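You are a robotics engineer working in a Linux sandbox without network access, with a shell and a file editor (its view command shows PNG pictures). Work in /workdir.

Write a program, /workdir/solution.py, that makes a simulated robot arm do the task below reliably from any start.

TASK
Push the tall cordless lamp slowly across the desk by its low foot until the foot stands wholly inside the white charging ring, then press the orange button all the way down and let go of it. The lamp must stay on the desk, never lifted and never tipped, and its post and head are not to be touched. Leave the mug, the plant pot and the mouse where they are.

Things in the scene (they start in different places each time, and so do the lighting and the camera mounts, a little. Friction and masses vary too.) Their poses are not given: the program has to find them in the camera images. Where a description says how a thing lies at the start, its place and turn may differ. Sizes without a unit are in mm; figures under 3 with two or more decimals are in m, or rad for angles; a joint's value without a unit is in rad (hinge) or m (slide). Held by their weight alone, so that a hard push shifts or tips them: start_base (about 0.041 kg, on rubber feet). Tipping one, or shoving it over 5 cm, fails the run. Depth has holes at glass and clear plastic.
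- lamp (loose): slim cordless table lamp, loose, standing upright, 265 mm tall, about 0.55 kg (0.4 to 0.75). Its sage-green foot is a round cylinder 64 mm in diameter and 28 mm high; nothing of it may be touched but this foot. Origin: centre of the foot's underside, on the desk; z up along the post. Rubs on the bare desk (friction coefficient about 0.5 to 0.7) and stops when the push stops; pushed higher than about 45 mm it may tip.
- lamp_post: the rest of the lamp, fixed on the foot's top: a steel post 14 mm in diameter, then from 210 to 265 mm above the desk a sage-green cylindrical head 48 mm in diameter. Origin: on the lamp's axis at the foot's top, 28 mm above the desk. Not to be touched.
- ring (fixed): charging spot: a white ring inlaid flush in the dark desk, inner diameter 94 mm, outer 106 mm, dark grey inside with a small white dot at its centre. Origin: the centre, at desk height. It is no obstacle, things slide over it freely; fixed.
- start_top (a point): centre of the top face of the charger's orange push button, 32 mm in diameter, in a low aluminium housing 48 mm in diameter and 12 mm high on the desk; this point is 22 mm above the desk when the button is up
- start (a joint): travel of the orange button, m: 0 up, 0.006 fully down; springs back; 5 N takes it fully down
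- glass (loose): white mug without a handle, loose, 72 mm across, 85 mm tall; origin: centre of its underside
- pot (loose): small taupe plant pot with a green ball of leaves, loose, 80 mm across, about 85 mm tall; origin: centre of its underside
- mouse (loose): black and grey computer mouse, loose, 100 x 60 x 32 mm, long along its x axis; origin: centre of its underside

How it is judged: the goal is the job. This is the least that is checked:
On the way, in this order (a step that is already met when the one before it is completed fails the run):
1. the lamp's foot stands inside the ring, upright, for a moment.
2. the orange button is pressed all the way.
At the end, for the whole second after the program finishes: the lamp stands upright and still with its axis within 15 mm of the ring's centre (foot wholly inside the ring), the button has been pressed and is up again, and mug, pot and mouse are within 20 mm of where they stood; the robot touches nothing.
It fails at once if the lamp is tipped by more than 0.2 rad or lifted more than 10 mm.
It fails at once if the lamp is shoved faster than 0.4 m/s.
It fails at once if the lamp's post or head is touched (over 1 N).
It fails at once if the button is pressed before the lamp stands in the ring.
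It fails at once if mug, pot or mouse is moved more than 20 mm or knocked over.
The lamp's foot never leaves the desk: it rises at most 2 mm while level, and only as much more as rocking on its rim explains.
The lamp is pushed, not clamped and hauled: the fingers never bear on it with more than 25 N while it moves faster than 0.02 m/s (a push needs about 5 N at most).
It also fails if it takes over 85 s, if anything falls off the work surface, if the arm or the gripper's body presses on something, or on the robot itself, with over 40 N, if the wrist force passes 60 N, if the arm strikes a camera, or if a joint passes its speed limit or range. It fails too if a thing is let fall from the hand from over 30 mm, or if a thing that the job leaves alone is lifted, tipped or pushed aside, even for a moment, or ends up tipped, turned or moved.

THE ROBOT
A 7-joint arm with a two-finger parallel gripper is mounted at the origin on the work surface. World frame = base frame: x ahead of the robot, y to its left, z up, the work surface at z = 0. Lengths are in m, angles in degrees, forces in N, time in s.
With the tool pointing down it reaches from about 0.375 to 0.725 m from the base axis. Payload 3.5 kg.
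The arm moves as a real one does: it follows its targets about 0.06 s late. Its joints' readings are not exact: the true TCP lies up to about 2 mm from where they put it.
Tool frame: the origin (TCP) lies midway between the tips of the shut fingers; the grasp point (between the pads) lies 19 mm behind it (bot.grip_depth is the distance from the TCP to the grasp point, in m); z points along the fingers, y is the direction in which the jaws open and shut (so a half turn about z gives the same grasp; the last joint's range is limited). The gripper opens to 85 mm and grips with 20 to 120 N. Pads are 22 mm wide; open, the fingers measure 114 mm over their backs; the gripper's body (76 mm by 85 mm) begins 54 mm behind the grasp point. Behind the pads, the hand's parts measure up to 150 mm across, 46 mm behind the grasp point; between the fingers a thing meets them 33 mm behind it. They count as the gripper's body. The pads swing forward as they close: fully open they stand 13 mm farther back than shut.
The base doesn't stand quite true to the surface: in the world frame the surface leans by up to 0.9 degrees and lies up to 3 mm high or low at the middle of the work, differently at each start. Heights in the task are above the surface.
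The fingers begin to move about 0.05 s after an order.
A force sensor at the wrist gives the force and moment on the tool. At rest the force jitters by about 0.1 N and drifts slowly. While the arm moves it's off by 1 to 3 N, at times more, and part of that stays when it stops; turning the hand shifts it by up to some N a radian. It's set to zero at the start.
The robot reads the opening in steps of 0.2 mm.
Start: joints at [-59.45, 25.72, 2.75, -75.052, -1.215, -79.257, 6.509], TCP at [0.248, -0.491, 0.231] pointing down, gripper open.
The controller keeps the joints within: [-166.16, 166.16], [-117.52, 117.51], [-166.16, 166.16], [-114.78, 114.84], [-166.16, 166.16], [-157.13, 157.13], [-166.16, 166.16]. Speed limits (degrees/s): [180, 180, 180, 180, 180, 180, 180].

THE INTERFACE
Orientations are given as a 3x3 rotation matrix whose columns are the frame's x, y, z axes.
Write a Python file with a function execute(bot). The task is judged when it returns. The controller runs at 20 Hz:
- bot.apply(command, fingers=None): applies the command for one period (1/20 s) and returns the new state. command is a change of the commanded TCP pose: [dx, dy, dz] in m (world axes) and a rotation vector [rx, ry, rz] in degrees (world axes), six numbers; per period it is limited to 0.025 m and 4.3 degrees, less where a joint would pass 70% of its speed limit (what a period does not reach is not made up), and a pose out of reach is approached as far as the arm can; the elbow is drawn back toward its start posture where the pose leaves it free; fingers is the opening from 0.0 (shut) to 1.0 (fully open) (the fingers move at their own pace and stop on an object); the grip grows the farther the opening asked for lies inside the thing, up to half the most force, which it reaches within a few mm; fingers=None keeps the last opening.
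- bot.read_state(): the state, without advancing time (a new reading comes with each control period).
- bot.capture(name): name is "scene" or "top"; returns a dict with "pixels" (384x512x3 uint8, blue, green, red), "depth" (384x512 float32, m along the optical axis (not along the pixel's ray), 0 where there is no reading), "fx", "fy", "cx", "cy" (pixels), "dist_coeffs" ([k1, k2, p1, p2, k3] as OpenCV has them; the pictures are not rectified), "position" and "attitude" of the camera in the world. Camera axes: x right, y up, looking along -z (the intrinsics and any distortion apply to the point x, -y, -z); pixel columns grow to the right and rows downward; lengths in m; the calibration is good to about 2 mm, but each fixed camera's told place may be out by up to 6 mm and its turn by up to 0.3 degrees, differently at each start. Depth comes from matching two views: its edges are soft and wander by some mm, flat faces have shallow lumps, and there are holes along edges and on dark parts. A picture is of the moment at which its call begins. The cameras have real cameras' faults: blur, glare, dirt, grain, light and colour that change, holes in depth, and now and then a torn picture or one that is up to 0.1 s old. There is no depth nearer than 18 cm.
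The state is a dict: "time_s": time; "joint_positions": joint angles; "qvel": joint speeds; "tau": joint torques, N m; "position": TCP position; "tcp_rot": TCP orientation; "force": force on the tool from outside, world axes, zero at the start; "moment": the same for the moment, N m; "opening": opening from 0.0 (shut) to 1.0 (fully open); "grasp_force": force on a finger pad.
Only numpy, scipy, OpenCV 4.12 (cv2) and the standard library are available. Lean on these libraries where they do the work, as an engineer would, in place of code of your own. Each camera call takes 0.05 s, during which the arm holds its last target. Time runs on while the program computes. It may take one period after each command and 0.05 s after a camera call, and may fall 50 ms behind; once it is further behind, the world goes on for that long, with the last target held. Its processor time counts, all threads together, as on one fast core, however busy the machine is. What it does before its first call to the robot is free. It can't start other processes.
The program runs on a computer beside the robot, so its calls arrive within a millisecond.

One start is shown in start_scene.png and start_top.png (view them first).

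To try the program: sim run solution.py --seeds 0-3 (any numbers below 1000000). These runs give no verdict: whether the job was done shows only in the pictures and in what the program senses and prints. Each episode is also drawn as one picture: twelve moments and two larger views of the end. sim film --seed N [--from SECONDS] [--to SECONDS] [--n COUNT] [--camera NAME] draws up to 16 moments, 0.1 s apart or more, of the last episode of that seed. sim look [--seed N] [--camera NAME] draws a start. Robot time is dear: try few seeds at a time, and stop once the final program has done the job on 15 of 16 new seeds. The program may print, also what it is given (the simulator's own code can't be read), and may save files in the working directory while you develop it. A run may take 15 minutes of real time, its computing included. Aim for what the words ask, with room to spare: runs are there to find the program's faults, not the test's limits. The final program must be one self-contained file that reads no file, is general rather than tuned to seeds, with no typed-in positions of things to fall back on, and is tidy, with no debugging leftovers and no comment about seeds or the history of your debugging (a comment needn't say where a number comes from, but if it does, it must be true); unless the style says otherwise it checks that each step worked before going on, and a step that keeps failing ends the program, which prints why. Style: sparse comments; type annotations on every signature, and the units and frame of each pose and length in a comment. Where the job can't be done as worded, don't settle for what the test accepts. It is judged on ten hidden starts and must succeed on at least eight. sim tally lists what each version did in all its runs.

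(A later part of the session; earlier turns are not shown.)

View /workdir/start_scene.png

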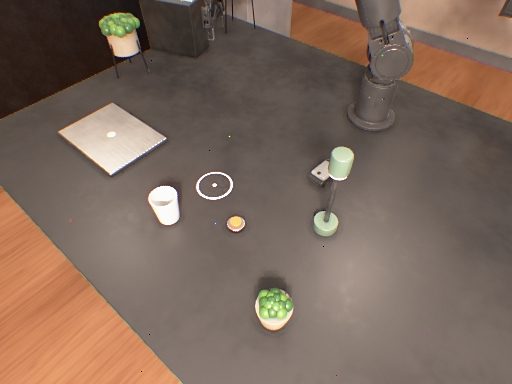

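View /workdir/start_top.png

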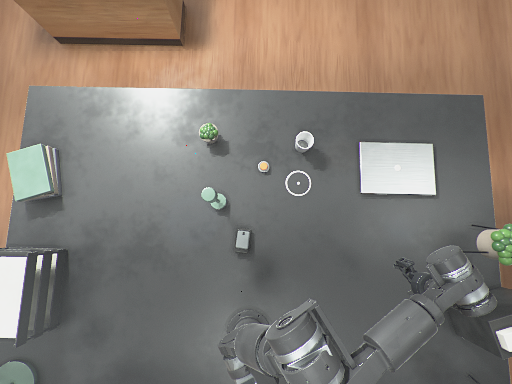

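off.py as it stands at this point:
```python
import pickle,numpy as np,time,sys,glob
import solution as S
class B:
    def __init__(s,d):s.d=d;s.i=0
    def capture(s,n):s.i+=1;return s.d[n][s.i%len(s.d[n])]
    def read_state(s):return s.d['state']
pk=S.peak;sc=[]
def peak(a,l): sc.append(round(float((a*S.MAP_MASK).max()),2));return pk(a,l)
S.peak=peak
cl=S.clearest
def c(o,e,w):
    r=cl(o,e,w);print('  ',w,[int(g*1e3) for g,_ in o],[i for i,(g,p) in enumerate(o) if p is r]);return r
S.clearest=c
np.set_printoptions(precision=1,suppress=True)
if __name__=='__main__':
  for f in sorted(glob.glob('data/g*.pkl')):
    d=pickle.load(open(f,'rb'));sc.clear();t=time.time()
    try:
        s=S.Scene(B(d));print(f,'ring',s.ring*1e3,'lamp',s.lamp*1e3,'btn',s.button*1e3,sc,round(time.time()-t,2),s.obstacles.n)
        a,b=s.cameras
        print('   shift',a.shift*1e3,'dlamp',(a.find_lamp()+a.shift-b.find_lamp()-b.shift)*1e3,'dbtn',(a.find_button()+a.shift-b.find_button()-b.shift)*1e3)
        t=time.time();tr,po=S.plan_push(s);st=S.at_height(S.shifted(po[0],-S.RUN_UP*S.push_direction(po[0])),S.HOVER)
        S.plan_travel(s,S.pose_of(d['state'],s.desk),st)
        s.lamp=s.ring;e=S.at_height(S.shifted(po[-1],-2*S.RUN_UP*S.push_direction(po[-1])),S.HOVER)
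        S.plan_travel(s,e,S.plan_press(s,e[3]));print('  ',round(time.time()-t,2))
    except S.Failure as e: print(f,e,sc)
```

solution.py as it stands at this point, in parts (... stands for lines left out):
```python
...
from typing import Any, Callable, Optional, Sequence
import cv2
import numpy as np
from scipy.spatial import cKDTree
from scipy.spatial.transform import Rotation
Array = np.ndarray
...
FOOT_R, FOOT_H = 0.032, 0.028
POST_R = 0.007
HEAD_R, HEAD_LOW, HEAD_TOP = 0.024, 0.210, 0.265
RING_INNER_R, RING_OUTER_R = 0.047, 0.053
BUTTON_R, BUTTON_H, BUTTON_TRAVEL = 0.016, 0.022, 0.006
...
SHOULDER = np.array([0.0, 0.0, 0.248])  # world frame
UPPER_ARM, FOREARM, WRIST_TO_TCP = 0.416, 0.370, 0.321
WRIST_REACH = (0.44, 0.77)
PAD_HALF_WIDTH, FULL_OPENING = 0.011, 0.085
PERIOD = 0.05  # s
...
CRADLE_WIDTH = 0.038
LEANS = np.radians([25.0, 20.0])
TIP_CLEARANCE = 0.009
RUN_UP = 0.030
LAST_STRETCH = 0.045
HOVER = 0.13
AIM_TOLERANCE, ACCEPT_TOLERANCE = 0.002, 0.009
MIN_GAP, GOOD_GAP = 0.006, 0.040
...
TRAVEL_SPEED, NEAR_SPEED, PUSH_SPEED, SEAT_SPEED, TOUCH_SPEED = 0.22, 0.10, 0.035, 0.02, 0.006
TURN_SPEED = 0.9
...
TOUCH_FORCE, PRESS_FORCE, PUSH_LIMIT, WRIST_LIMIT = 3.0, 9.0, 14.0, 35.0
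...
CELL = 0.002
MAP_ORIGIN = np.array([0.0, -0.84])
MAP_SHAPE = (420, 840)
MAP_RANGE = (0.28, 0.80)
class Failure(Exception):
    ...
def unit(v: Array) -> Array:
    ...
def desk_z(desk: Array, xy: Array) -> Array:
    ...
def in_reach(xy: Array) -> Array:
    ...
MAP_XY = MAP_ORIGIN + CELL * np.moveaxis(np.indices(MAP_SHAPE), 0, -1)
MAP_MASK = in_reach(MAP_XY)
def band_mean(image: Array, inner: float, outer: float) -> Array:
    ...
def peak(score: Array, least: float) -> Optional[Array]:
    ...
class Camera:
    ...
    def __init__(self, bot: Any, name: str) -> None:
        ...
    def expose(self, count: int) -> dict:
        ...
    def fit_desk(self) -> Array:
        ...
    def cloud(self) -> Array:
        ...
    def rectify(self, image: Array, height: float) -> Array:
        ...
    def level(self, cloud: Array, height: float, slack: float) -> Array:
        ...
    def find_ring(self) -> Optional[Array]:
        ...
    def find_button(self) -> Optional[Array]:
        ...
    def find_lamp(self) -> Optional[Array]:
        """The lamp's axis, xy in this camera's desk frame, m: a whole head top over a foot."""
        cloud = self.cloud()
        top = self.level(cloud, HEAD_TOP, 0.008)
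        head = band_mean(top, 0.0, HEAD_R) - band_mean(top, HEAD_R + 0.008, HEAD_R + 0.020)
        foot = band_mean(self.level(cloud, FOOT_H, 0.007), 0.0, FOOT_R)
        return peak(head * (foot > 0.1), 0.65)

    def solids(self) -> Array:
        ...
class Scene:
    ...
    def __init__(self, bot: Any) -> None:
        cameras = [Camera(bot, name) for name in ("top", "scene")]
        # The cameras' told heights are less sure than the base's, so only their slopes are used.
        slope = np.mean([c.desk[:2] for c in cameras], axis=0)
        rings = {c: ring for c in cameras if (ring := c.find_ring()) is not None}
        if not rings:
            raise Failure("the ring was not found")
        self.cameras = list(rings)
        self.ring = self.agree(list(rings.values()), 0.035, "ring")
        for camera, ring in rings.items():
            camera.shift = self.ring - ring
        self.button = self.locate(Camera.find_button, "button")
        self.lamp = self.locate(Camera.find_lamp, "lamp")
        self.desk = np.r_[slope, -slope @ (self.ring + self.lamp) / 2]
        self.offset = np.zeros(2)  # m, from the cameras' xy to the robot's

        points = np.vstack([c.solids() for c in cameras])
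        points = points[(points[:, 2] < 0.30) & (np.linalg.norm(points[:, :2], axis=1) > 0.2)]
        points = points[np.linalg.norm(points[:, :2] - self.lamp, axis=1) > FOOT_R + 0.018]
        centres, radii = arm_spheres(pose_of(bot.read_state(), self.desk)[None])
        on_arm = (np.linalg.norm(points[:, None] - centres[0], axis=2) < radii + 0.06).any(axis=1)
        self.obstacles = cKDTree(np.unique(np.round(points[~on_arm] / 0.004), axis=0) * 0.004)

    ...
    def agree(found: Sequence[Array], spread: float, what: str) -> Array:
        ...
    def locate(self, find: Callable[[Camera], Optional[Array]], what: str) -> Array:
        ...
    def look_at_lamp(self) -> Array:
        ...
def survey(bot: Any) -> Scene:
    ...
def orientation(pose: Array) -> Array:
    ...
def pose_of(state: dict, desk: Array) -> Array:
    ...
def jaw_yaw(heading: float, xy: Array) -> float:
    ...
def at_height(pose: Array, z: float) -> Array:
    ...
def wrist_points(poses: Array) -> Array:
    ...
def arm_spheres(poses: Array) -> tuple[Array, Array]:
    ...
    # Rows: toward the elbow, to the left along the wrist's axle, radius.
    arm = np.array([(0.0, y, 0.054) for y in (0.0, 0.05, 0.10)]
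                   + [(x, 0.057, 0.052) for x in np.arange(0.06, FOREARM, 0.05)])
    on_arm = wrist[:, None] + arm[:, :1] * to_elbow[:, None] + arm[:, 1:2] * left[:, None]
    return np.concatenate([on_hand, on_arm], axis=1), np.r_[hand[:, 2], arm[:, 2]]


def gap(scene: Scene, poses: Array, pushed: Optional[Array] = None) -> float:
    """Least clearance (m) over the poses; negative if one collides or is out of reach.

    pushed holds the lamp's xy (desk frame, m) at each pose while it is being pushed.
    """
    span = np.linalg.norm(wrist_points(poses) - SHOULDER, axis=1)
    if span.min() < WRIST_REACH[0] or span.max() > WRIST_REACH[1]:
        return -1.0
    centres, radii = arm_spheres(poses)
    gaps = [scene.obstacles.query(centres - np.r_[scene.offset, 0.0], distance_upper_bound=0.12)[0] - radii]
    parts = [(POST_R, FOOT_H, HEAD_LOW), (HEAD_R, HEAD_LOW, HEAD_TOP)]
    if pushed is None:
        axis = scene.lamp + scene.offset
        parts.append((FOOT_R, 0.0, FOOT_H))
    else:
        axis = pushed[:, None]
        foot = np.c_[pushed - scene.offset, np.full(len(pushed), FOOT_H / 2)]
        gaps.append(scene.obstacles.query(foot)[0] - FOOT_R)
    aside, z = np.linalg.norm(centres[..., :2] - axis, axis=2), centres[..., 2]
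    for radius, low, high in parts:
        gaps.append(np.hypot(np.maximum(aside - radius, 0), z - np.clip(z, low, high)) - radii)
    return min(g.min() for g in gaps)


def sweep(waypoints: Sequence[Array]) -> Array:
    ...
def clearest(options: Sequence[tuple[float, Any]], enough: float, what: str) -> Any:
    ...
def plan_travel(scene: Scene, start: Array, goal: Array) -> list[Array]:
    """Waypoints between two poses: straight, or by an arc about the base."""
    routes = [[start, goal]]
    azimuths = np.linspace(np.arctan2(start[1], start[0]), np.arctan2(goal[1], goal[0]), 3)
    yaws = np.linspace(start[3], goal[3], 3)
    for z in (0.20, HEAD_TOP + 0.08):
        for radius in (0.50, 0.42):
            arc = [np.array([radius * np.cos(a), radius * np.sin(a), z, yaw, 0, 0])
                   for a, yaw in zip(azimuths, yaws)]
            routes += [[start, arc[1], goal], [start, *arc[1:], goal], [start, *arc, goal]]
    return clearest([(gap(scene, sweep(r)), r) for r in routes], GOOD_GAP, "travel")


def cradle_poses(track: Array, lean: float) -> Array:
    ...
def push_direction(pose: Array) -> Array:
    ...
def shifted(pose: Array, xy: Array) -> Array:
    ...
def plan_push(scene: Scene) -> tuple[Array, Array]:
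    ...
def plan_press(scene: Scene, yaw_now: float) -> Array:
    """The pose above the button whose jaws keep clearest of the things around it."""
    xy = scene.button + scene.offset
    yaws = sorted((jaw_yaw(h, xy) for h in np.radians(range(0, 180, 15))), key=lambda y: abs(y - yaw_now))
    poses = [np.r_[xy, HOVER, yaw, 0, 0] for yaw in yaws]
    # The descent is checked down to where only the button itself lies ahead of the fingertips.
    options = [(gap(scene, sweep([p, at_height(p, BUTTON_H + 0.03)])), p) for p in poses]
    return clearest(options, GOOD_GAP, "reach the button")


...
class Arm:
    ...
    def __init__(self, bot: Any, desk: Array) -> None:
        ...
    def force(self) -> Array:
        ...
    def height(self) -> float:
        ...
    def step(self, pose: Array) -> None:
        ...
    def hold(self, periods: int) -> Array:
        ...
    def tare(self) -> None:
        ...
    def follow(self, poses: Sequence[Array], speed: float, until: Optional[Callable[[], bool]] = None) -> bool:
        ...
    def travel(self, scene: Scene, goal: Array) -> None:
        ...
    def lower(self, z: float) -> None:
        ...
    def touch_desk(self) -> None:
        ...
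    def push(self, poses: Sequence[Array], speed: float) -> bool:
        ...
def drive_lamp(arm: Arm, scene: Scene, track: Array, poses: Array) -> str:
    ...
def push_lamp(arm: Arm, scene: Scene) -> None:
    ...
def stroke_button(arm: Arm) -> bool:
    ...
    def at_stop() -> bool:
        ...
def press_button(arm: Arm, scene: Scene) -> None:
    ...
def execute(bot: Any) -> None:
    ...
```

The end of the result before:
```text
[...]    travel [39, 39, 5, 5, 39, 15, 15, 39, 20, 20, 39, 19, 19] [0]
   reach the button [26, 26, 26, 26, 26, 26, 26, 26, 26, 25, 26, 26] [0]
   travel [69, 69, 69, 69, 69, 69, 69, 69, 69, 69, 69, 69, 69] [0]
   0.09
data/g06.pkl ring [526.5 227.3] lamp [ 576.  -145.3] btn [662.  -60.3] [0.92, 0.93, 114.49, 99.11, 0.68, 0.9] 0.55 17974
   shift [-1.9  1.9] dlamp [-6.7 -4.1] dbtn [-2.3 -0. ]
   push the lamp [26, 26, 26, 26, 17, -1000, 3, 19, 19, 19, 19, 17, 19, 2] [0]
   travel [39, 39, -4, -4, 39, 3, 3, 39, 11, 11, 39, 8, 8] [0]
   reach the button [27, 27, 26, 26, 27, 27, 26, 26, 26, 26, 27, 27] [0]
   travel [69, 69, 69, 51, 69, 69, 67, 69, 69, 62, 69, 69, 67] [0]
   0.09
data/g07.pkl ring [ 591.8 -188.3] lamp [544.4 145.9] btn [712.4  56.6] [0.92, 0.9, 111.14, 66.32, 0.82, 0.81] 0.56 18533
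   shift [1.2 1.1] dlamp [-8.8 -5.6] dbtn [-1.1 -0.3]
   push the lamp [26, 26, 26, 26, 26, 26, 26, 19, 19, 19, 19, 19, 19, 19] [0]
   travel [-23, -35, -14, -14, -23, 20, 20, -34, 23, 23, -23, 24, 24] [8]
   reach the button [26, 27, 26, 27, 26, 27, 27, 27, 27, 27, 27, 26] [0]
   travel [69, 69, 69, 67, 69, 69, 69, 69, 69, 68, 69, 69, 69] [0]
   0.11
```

```bash
cd /workdir; cat > v4.py <<'E'
from off import *
import cv2
rows=[]
for f in sorted(glob.glob('data/g*.pkl'))[:4]:
    d=pickle.load(open(f,'rb'));s=S.Scene(B(d));row=[]
    for c in s.cameras:
        xy=c.find_lamp();top=c.level(c.cloud(),.265,.008)
        i,j=np.round((xy-S.MAP_ORIGIN)/S.CELL).astype(int)
        for im in (c.rectify(c.pixels,.265),np.dstack([top*255]*3),c.rectify(c.pixels,.028)):
            w=cv2.resize(im[i-25:i+26,j-25:j+26].astype(np.uint8),None,fx=5,fy=5)
            cv2.circle(w,(127,127),60 if len(row)%3<2 else 80,(0,0,255));row.append(w)
    rows.append(np.hstack(row))
cv2.imwrite('/tmp/a.png',np.vstack(rows))
E
python3 v4.py
```

View /tmp/a.png

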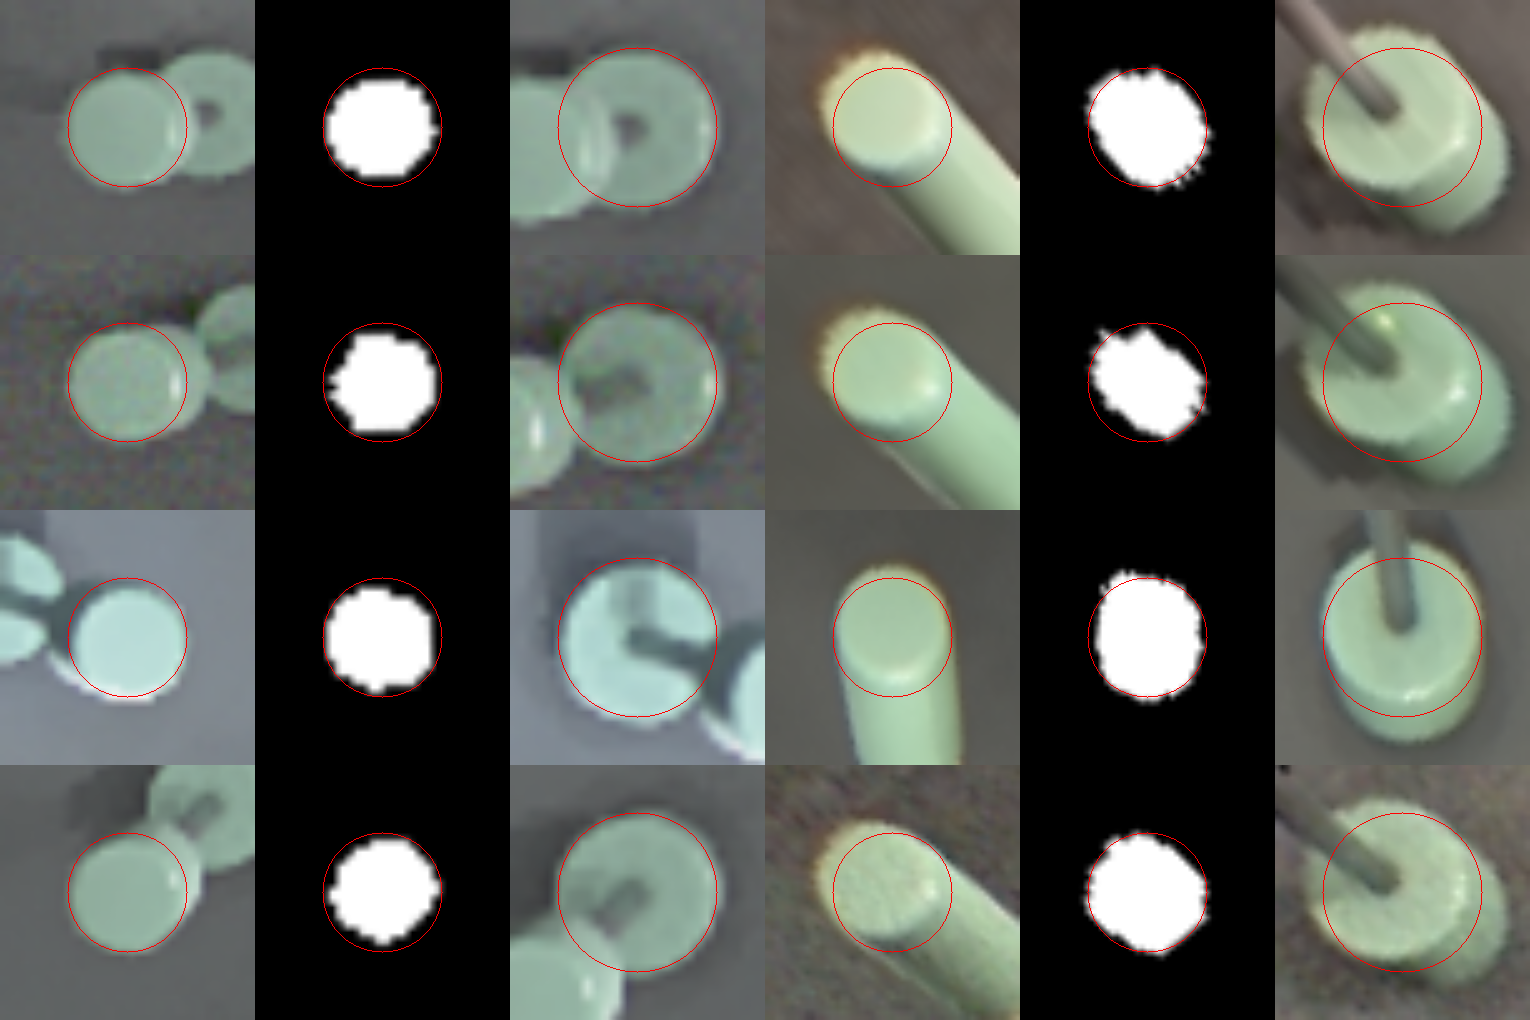

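```bash
cd /workdir; python3 - <<'E'
s=open('solution.py').read()
s=s.replace('''        return peak(head * (foot > 0.1), 0.65)
''','''        rough = peak(head * (foot > 0.1), 0.5)
        return None if rough is None else self.fit_outline(rough)

    def fit_outline(self, rough: Array) -> Array:
        """The lamp's axis near rough (xy, m) that best lays its rims on colour edges."""
        trials = rough + 0.001 * np.mgrid[-14:15, -14:15].reshape(2, -1).T
        away = rough - self.origin[:2]
        angles = np.arctan2(away[1], away[0]) + np.linspace(-np.pi / 2, np.pi / 2, 24)
        far_side = np.c_[np.cos(angles), np.sin(angles)]
        score = np.zeros(len(trials))
        for height, radius, outward in ((HEAD_TOP, HEAD_R, far_side), (FOOT_H, FOOT_R, far_side),
                                        (0.0, FOOT_R, -far_side)):
            picture = self.rectify(self.pixels, height)
            cells = [(trials[:, None] + r * outward - MAP_ORIGIN) / CELL for r in (radius - CELL, radius + CELL)]
            inside, outside = (cv2.remap(picture, c[..., ::-1].astype(np.float32), None, cv2.INTER_LINEAR)
                               for c in cells)
            score += np.sqrt(np.linalg.norm(inside - outside, axis=2)).sum(axis=1)
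        return trials[score.argmax()]
''')
open('solution.py','w').write(s)
E
python3 off.py | grep -E "data|shift"; python3 v4.py
```

View /tmp/a.png

```text
data/g00.pkl ring [510.  182.1] lamp [ 453.6 -192.6] btn [646.5 -13.1] [0.93, 0.92, 113.6, 71.16, 0.75, 0.87] 0.63 18875
   shift [-0.5  1.7] dlamp [-1.9 -0.6] dbtn [-3.8 -0.9]
data/g01.pkl ring [562.5 215.4] lamp [ 482.3 -252.7] btn [702.4   4.9] [0.91, 0.92, 112.69, 67.76, 0.71, 0.73] 0.6 18074
   shift [-4.1  1.9] dlamp [-2.   0.3] dbtn [-3.8 -1.2]
data/g02.pkl ring [ 550.1 -139.9] lamp [490.3 242.6] btn [641.8 -16.6] [0.91, 0.93, 75.37, 89.48, 0.78, 0.92] 0.6 17786
   shift [ 2.8 -4.5] dlamp [-1.5 -1.9] dbtn [-4.1 -3.4]
data/g03.pkl ring [580.7 231.4] lamp [ 584. -195.] btn [674.6  -9.4] [0.92, 0.92, 108.09, 76.63, 0.73, 0.9] 0.62 17373
   shift [-6. -1.] dlamp [-1.3  3. ] dbtn [-3.7  1.1]
data/g04.pkl ring [ 580.7 -160.3] lamp [554.7 222.1] btn [702.  -19.8] [0.91, 0.94, 81.09, 89.91, 0.76, 0.9] 0.55 17566
   shift [ 1.  -1.4] dlamp [-1.1 -2.4] dbtn [-2.7 -2.8]
data/g05.pkl ring [599.3 203. ] lamp [ 548.9 -194.2] btn [684.4  16.3] [0.92, 0.94, 101.53, 77.27, 0.7, 0.9] 0.57 17739
   shift [2.8 1.3] dlamp [-3.1 -1.7] dbtn [-4.3 -1.6]
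data/g06.pkl ring [526.5 227.3] lamp [ 575.  -147.8] btn [662.  -60.3] [0.92, 0.93, 114.49, 99.11, 0.68, 0.9] 0.54 17974
   shift [-1.9  1.9] dlamp [-0.7  2.9] dbtn [-2.3 -0. ]
data/g07.pkl ring [ 591.8 -188.3] lamp [541.4 145.4] btn [712.4  56.6] [0.92, 0.9, 111.14, 66.32, 0.82, 0.81] 0.5 18533
   shift [1.2 1.1] dlamp [-2.8 -0.6] dbtn [-1.1 -0.3]
```

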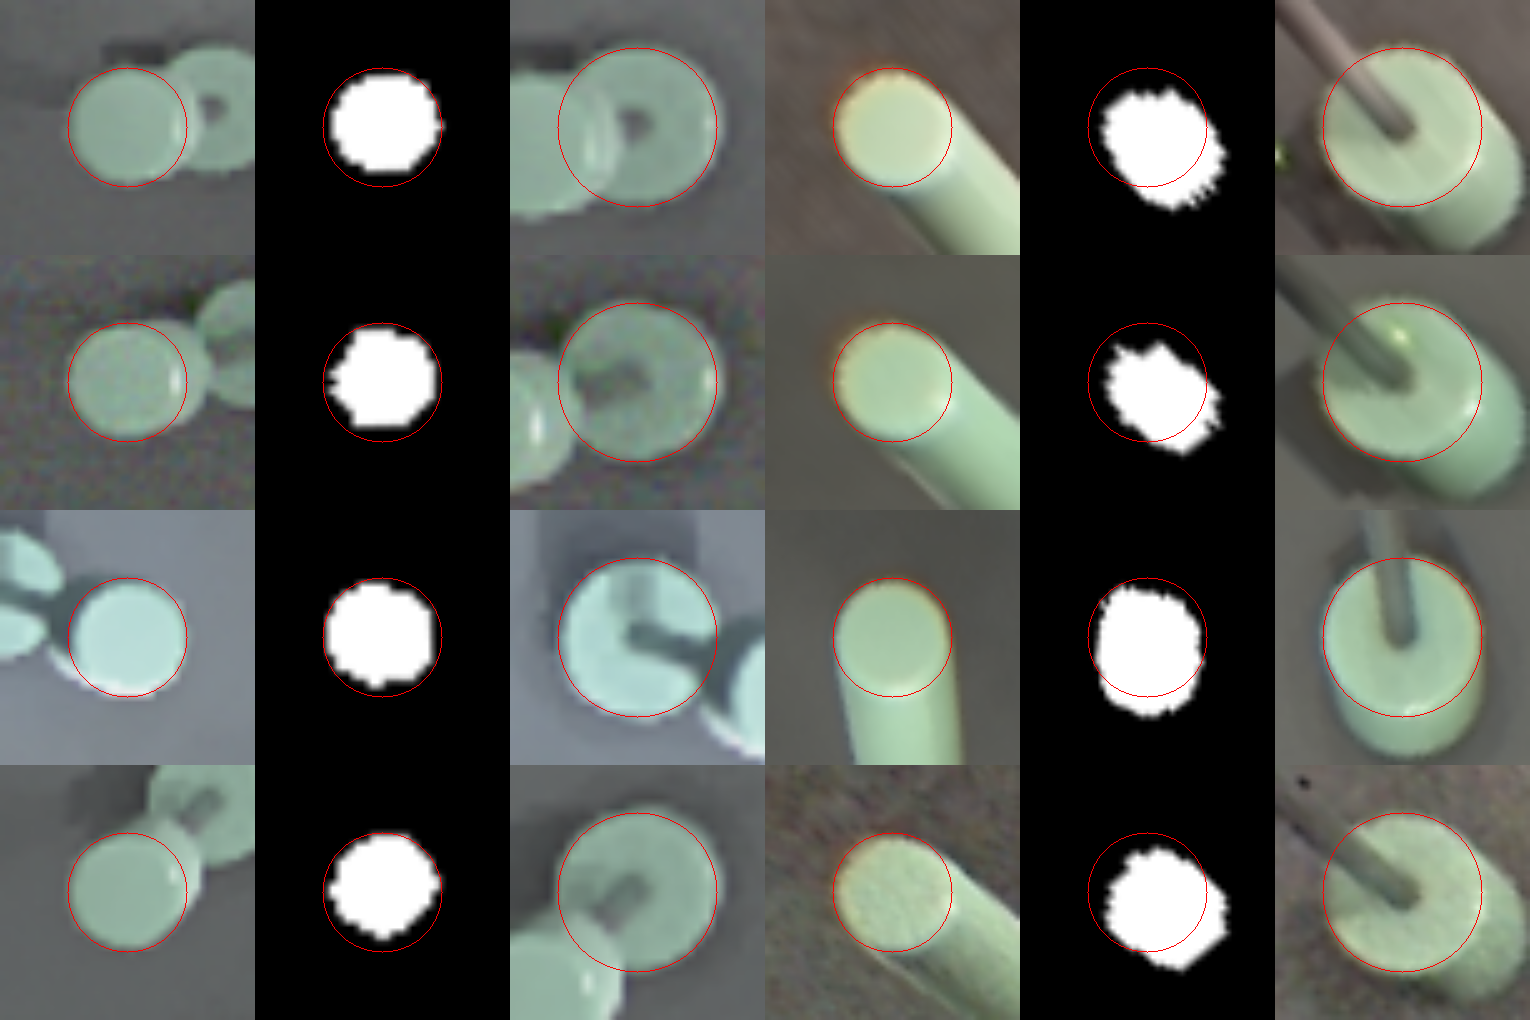

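```bash
cd /workdir; python3 - <<'E'
s=open('solution.py').read()
s=s.replace('''        self.obstacles = cKDTree(np.unique(np.round(points[~on_arm] / 0.004), axis=0) * 0.004)
''','''        points = np.unique(np.round(points[~on_arm] / 0.004), axis=0) * 0.004
        self.obstacles = cKDTree(points)
        self.around_button = cKDTree(points[np.linalg.norm(points[:, :2] - self.button, axis=1) > 0.04])
''')
s=s.replace('''pushed: Optional[Array] = None) -> float:''','''pushed: Optional[Array] = None, pressing: bool = False) -> float:''')
s=s.replace('''    gaps = [scene.obstacles.query(''','''    obstacles = scene.around_button if pressing else scene.obstacles
    gaps = [obstacles.query(''').replace("gaps.append(scene.obstacles.query(foot)","gaps.append(obstacles.query(foot)")
s=s.replace('''    # The descent is checked down to where only the button itself lies ahead of the fingertips.
    options = [(gap(scene, sweep([p, at_height(p, BUTTON_H + 0.03)])), p) for p in poses]''','''    options = [(gap(scene, sweep([p, at_height(p, BUTTON_H - BUTTON_TRAVEL)]), pressing=True), p) for p in poses]''')
s=s.replace('''    azimuths = np.linspace(np.arctan2(start[1], start[0]), np.arctan2(goal[1], goal[0]), 3)
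''','''    wrists = wrist_points(np.array([start, goal]))
    azimuths = np.linspace(*np.arctan2(wrists[:, 1], wrists[:, 0]), 3)
''')
s=s.replace("for radius in (0.50, 0.42):","for radius in (0.50, 0.42, 0.58):")
open('solution.py','w').write(s)
E
python3 off.py | grep -E "travel|reach"
cat > mkdbg.py <<'E'
s=open('solution.py').read()
s+='''

_execute=execute
def execute(bot):
    import pickle,os
    log=[];shots=[]
    class W:
        def read_state(s):return bot.read_state()
        def apply(s,c,f=None):
            r=bot.apply(c,f);log.append(r);return r
        def capture(s,n):
            r=bot.capture(n);shots.append((n,bot.read_state()['time_s'],r));return r
    loc=Scene.locate
    def locate(self,find,what):
        f=[find(c) for c in self.cameras]
        print(' t=%.1f'%bot.read_state()['time_s'],what,'rel ring',[None if x is None else ((x+c.shift-self.ring)*1e3).round(1).tolist() for x,c in zip(f,self.cameras)],'off',(getattr(self,'offset',np.zeros(2))*1e3).round(1))
        return self.agree([x+c.shift for x,c in zip(f,self.cameras) if x is not None],.015,what)
    Scene.locate=locate
    pu=Arm.push
    def push(self,p,v):
        n=len(log);r=pu(self,p,v);F=np.array([l['force'] for l in log[n:]])-self.zero
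        print('   push end',F[-8].round(1),'max',np.linalg.norm(F,axis=1).max().round(1),'h',round(self.height*1e3,1),'open',round(self.state['opening'],3));return r
    Arm.push=push
    td=Arm.touch_desk
    def t(self):
        d=self.desk[2];td(self);print('   desk corr',round((self.desk[2]-d)*1e3,1))
    Arm.touch_desk=t
    _execute(W())
    Q=np.array([l['joint_positions'] for l in log]);print('  q',Q.min(0).round(),Q.max(0).round())
    pickle.dump((log,shots),open('data/run_%d.pk'%int(abs(shots[0][2]['position'][0])*1e6),'wb'))
'''
open('dbg.py','w').write(s)
E
python3 mkdbg.py; sim run dbg.py --seeds 1-2
```

```text
   travel [39, 39, 39, 39, 39, 39, 39, 39, 39, 39, 39, 39, 39, 39, 39, 39, 39, 39, 39] [0]
   reach the button [107, 107, 107, 107, 107, 107, 107, 107, 107, 107, 107, 107] [0]
   travel [69, 69, 69, 69, 69, 69, 69, 69, 69, 69, 69, 69, 69, 69, 69, 69, 69, 69, 69] [0]
   travel [39, 39, 39, 39, 39, 38, 38, 39, 39, 39, 39, 39, 39, 39, 38, 38, 39, 39, 39] [0]
   reach the button [66, 79, 54, 46, 43, 46, 53, 62, 74, 87, 104, 92] [0]
   travel [69, 69, 69, 69, 69, 69, 69, 69, 69, 69, 69, 69, 69, 69, 69, 69, 69, 69, 69] [0]
   travel [-1000, -44, -2, -2, -35, 38, 38, -44, -18, -18, -39, 39, 39, -32, 38, 38, -39, 39, 39] [5]
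   reach the button [70, 82, 61, 55, 55, 60, 69, 81, 85, 85, 85, 85] [0]
   travel [65, 69, 57, 57, 69, 57, 57, 69, 63, 63, 69, 63, 63, 69, 63, 63, 69, 65, 65] [0]
   travel [39, 39, 39, 39, 39, 34, 34, 39, 39, 39, 39, 39, 39, 39, 34, 34, 39, 39, 39] [0]
   reach the button [108, 94, 87, 83, 83, 87, 95, 108, 108, 108, 108, 108] [0]
   travel [69, 69, 69, 69, 69, 69, 69, 69, 69, 69, 69, 69, 69, 69, 69, 69, 69, 69, 69] [0]
   travel [-23, -43, 39, 39, -26, 36, 36, -44, -17, -17, -39, 39, 39, -26, 36, 36, -39, 39, 39] [2]
   reach the button [109, 98, 90, 87, 88, 93, 103, 115, 117, 117, 117, 117] [0]
   travel [69, 69, 69, 69, 69, 69, 69, 69, 69, 69, 69, 69, 69, 69, 69, 69, 69, 69, 69] [0]
   travel [39, 39, 39, 39, 39, 39, 39, 39, 39, 39, 39, 39, 39, 39, 39, 39, 39, 39, 39] [0]
   reach the button [65, 65, 65, 65, 65, 65, 65, 60, 52, 49, 52, 60] [0]
   travel [69, 69, 69, 69, 69, 69, 69, 69, 69, 69, 69, 69, 69, 69, 69, 69, 69, 69, 69] [0]
   travel [39, 39, 38, 38, 39, 31, 31, 39, 39, 39, 39, 38, 38, 39, 31, 31, 39, 39, 39] [0]
   reach the button [79, 92, 171, 171, 101, 86, 74, 65, 60, 57, 60, 68] [0]
   travel [69, 69, 69, 69, 69, 69, 69, 69, 69, 69, 69, 69, 69, 69, 69, 69, 69, 69, 69] [0]
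   travel [-23, -39, 4, 4, -23, 39, 39, -44, -18, -18, -30, 39, 39, -23, 39, 39, -39, 39, 39] [5]
   reach the button [81, 69, 60, 55, 53, 57, 65, 76, 89, 204, 204, 94] [0]
   travel [69, 69, 69, 69, 69, 69, 69, 69, 69, 69, 69, 69, 69, 69, 69, 69, 69, 69, 69] [0]
seed 1: ran (44.8 s, 1.45 s of it while the program computed)
  peaks (forces smoothed over 0.04 s; joint_speed as a share of its limit): {'wrist_N': 10.23, 'joint_speed': 0.3}
  printed:
     t=0.8 button rel ring [[89.7, 121.5], [93.7, 125.0]] off [0. 0.]
     t=0.9 lamp rel ring [[-60.8, 381.3], [-58.9, 383.7]] off [0. 0.]
       desk corr -1.1
       push end [-0.4  1.9  0.5] max 2.2 h 13.3 open 0.447
     t=17.0 lamp rel ring [[-57.6, 349.6], [-55.8, 352.3]] off [0. 0.]
       push end [-0.4  2.   1.8] max 3.1 h 13.3 open 0.447
     t=22.3 lamp rel ring [[-33.0, 203.2], [-32.7, 204.5]] off [ 2.9 -7.3]
       push end [-0.3  2.2  2.8] max 3.9 h 13.1 open 0.447
     t=27.8 lamp rel ring [[-8.8, 46.8], [-7.6, 50.2]] off [ 2.4 -9.3]
       push end [-0.   2.6  2.9] max 4.0 h 13.4 open 0.447
     t=31.2 lamp rel ring [[-0.1, -1.0], [-0.6, 1.2]] off [ 2.1 -9.6]
     t=34.4 lamp rel ring [[-0.4, -0.3], [1.5, 1.8]] off [ 2.1 -9.6]
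    The lamp stands 0.9 mm from the ring's centre. 
    Button: 6.0 mm of travel felt, 9.8 N at the stop 19.9 mm above the desk, 8.4 N halfway back up.
     t=43.4 lamp rel ring [[-0.2, -1.1], None] off [ 2.1 -9.6]
    Done: button pressed, lamp 1.2 mm from the ring's centre.
      q [ -60.    2.  -14. -110.  -26.  -86.    7.] [ 49.  52.  19. -64.  -1. -41. 140.]
seed 2: ran (45.03 s, 1.43 s of it while the program computed)
  peaks (forces smoothed over 0.04 s; joint_speed as a share of its limit): {'wrist_N': 12.48, 'joint_speed': 0.3}
  printed:
     t=0.8 button rel ring [[138.0, -211.1], [141.7, -209.8]] off [0. 0.]
     t=1.0 lamp rel ring [[-81.1, -468.1], [-78.6, -467.9]] off [0. 0.]
       desk corr -1.5
       push end [-0.  -1.3 -0.5] max 1.8 h 13.0 open 0.447
     t=14.6 lamp rel ring [[-70.2, -424.1], [-68.4, -424.0]] off [0. 0.]
       push end [-0.1 -1.  -1.3] max 2.0 h 13.1 open 0.447
     t=21.1 lamp rel ring [[-38.9, -231.6], [-35.6, -230.8]] off [-3.8 -4.3]
       push end [-0.4 -1.7  1.5] max 3.2 h 12.9 open 0.447
     t=27.8 lamp rel ring [[-8.3, -36.7], [-1.8, -35.8]] off [-3.4 -6.8]
       push end [-0.4 -1.3  0.9] max 2.4 h 13.0 open 0.447
     t=30.6 lamp rel ring [[-1.5, -2.3], [2.8, -0.1]] off [-1.7 -3.4]
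     t=33.8 lamp rel ring [[-1.8, -1.4], [3.5, 0.5]] off [-1.7 -3.4]
    The lamp stands 0.9 mm from the ring's centre. 
    Button: 6.1 mm of travel felt, 11.0 N at the stop 18.6 mm above the desk, 11.6 N halfway back up.
     t=43.7 lamp rel ring [[-2.6, -1.6], [3.4, -0.5]] off [-1.7 -3.4]
    Done: button pressed, lamp 1.1 mm from the ring's centre.
      q [ -60.   26.    3.  -96.   -8.  -83. -123.] [  2.  56.  30. -46.  26. -44.   6.]
seed 1 drawn, picture: /workdir/pics/film_11_1.png
seed 2 drawn, picture: /workdir/pics/film_11_2.png
2 run
```

View /workdir/pics/film_11_1.png

```bash
cd /workdir; cat > v5.py <<'E'
import pickle,glob,numpy as np
for f in glob.glob('data/run_*.pk'):
    log,_=pickle.load(open(f,'rb'));print(f)
    L=[l for l in log if l['opening']<.05 and l['position'][2]<.032]
    f0=L[5]['force']
    for l in L[5::2]:print(round(l['time_s'],2),(l['position']*1e3).round(1),(l['force']-f0).round(1),round(l['opening'],3))
E
python3 v5.py
```

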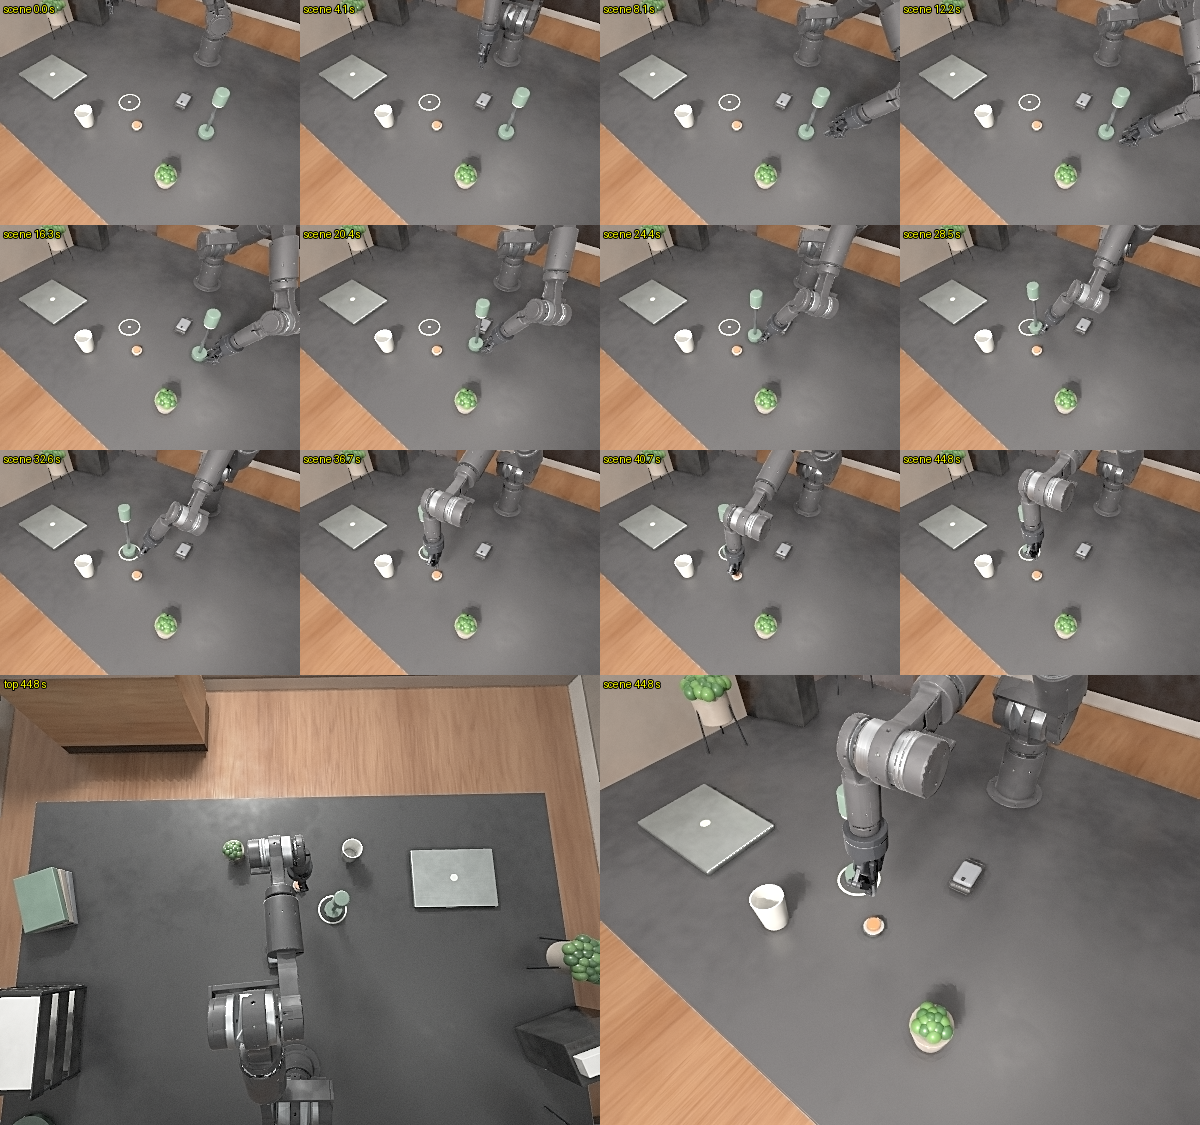

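```text
data/run_406592.pk
37.19 [ 6.997e+02 -3.000e-01  2.870e+01] [0. 0. 0.] 0.0
37.29 [6.997e+02 2.000e-01 2.850e+01] [0.  0.2 0. ] 0.0
37.39 [6.996e+02 5.000e-01 2.830e+01] [-0.1  0.6  0. ] 0.0
37.49 [699.7   0.7  28.1] [-0.1  0.3 -0. ] 0.0
37.59 [699.7   0.8  27.9] [-0.   0.2  0.1] 0.0
37.69 [699.8   0.8  27.6] [-0.2  0.2  0. ] 0.0
37.79 [699.9   0.9  27.4] [0.1 0.3 0.1] 0.0
37.89 [700.    0.9  26.9] [-0.2  0.   0.3] 0.0
37.99 [699.9   0.9  26.1] [-0.2  0.1  0.2] 0.0
38.09 [699.8   0.9  25.4] [-0.1  0.2 -0. ] 0.0
38.19 [699.8   0.9  24.7] [-0.1  0.3 -0.2] 0.0
38.29 [699.8   0.9  24.2] [-0.5  0.2  1.3] -0.0
38.39 [699.8   0.9  23.7] [-0.3  0.3  1.6] -0.0
38.49 [699.8   0.9  23. ] [-0.4  0.1  1.8] -0.0
38.59 [699.8   0.9  22.4] [-0.2  0.5  2.5] -0.0
38.69 [699.8   1.   21.8] [-0.4  0.4  2.7] -0.0
38.79 [699.8   1.   21.2] [-0.4  0.6  3. ] -0.0
38.89 [699.8   1.   20.6] [-0.4  0.6  3.3] -0.0
38.99 [699.8   1.   20. ] [-0.4  0.6  3.7] -0.0
39.09 [699.8   1.   19.4] [-0.2  0.7  3.9] -0.0
39.19 [699.8   1.   18.8] [-0.4  0.9  4.4] -0.0
39.29 [699.8   1.   18.2] [-0.4  0.7  5.3] 0.0
39.39 [699.8   1.   18.1] [-0.6  1.2  8.1] 0.0
39.49 [699.8   1.   18.1] [-0.6  1.3  9.5] 0.0
39.59 [699.8   1.   18.1] [-0.5  1.2 10.4] 0.0
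39.69 [699.8   1.   18. ] [-0.5  1.3 10.8] 0.0
39.79 [699.8   1.   18. ] [-0.4  1.3 11. ] 0.0
39.89 [699.8   1.   18. ] [-0.5  1.3 11.2] 0.0
39.99 [699.8   1.   18. ] [-0.5  1.3 11.4] 0.0
40.09 [699.8   1.   18. ] [-0.5  1.2 11.5] 0.0
40.19 [699.8   1.   18. ] [-0.3  1.1 11.8] 0.0
40.29 [699.8   1.   18. ] [-0.3  1.  11.9] 0.0
40.39 [699.8   1.   18. ] [-0.2  1.  12.1] 0.0
40.49 [699.8   1.   18. ] [-0.3  0.9 12.2] 0.0
40.59 [699.8   1.   18. ] [-0.3  1.  12.2] 0.0
40.69 [699.8   1.   18. ] [-0.4  0.9 11.6] 0.0
40.79 [699.8   1.   18. ] [-0.4  1.1 11.8] 0.0
40.89 [699.8   1.   18.1] [-0.3  0.9  9.7] 0.0
40.99 [699.8   1.   18.1] [0.9 0.6 6.9] 0.0
41.09 [699.6   1.   18.3] [1.7 0.5 4.3] 0.0
41.19 [698.8   0.9  19.4] [1.1 0.2 4.1] 0.0
41.29 [698.7   0.8  21.4] [0.7 0.1 2.7] 0.0
41.39 [698.7   0.8  23.3] [-0.1  0.1  1.4] 0.0
41.49 [698.8   0.9  24.9] [-0.2  0.2 -0.5] 0.0
41.59 [699.1   1.   26.4] [ 0.1  0.  -0.5] 0.0
41.69 [699.4   1.   27.6] [-0.1  0.  -0.4] 0.0
41.79 [699.5   1.   28.3] [-0.2  0.3 -0.5] 0.0
41.89 [699.4   1.1  29.2] [-0.5  0.2 -0.7] 0.0
data/run_413267.pk
37.44 [643.8 -24.5  25.7] [0. 0. 0.] 0.0
37.54 [643.8 -24.5  25.8] [ 0.1 -0.1  0.1] 0.0
37.64 [643.8 -24.5  25.8] [ 0.2 -0.1  0.1] 0.0
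37.74 [643.9 -24.5  25.8] [ 0.1 -0.1 -0. ] 0.0
37.84 [643.9 -24.5  25.6] [ 0.1 -0.2  0.3] 0.0
37.94 [643.9 -24.5  25.1] [-0.2  0.1  0.3] 0.0
38.04 [643.8 -24.5  24.4] [-0.2  0.   0.1] 0.0
38.14 [643.8 -24.5  23.8] [-0.1 -0.1  0.3] 0.0
38.24 [643.8 -24.5  23.2] [ 0.3 -0.1  1.1] 0.0
38.34 [643.8 -24.5  22.8] [-0.  -0.3  1.7] 0.0
38.44 [643.8 -24.5  22.2] [-0.2  0.   2.1] 0.0
38.54 [643.8 -24.5  21.5] [-0.  -0.2  2.4] 0.0
38.64 [643.8 -24.5  20.9] [-0.5 -0.2  2.7] 0.0
38.74 [643.8 -24.5  20.3] [-0.8 -0.3  3.3] 0.0
38.84 [643.8 -24.5  19.7] [-0.9 -0.4  3.6] 0.0
38.94 [643.8 -24.5  19.1] [-1.2 -0.1  4. ] 0.0
39.04 [643.8 -24.5  18.5] [-1.1  0.   4.3] 0.0
39.14 [643.8 -24.5  17.9] [-1.5 -0.2  4.7] 0.0
39.24 [643.8 -24.5  17.3] [-1.7  0.   5.1] 0.0
39.34 [643.8 -24.5  17. ] [-2.9  0.2  9.2] 0.0
39.44 [643.8 -24.5  17. ] [-3.4  0.1  9.9] 0.0
39.54 [643.8 -24.5  17. ] [-3.4  0.1  9.9] 0.0
39.64 [643.8 -24.5  17. ] [-3.5  0.   9.9] 0.0
39.74 [643.8 -24.5  17. ] [-3.5  0.1  9.9] 0.0
39.84 [643.8 -24.5  17. ] [-3.4  0.2  9.9] 0.0
39.94 [643.8 -24.5  17. ] [-3.5  0.   9.9] 0.0
40.04 [643.8 -24.5  17. ] [-3.4  0.   9.8] 0.0
40.14 [643.8 -24.5  17. ] [-2.4  0.2  9.4] 0.0
40.24 [643.8 -24.5  17. ] [-1.   0.1  8.9] 0.0
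40.34 [643.7 -24.5  17. ] [-0.7  0.   8.6] 0.0
40.44 [643.7 -24.5  17. ] [-0.8  0.1  8.5] 0.0
40.54 [643.7 -24.5  17. ] [-0.7  0.2  8.4] 0.0
40.64 [643.7 -24.5  17. ] [-0.6  0.   8.5] 0.0
40.74 [643.7 -24.5  17. ] [ 0.3 -0.1  8.2] 0.0
40.84 [643.7 -24.5  17. ] [0.2 0.1 8.1] 0.0
40.94 [643.7 -24.5  17.2] [ 0.2 -0.5  5.1] 0.0
41.04 [643.7 -24.5  18.2] [0.8 0.1 4.3] -0.0
41.14 [643.7 -24.5  20.4] [ 1.  -0.3  3.1] -0.0
41.24 [643.7 -24.5  22.4] [ 1.1 -0.4  1.7] -0.0
41.34 [643.3 -24.5  23.6] [ 0.1 -0.1  0.2] 0.0
41.44 [643.1 -24.6  24.6] [-0.2 -0.1  0.5] 0.0
41.54 [643.3 -24.6  25.3] [-0.3 -0.1  0.3] 0.0
41.64 [643.4 -24.5  27.6] [-0.3 -0.2 -0.9] 0.0
```

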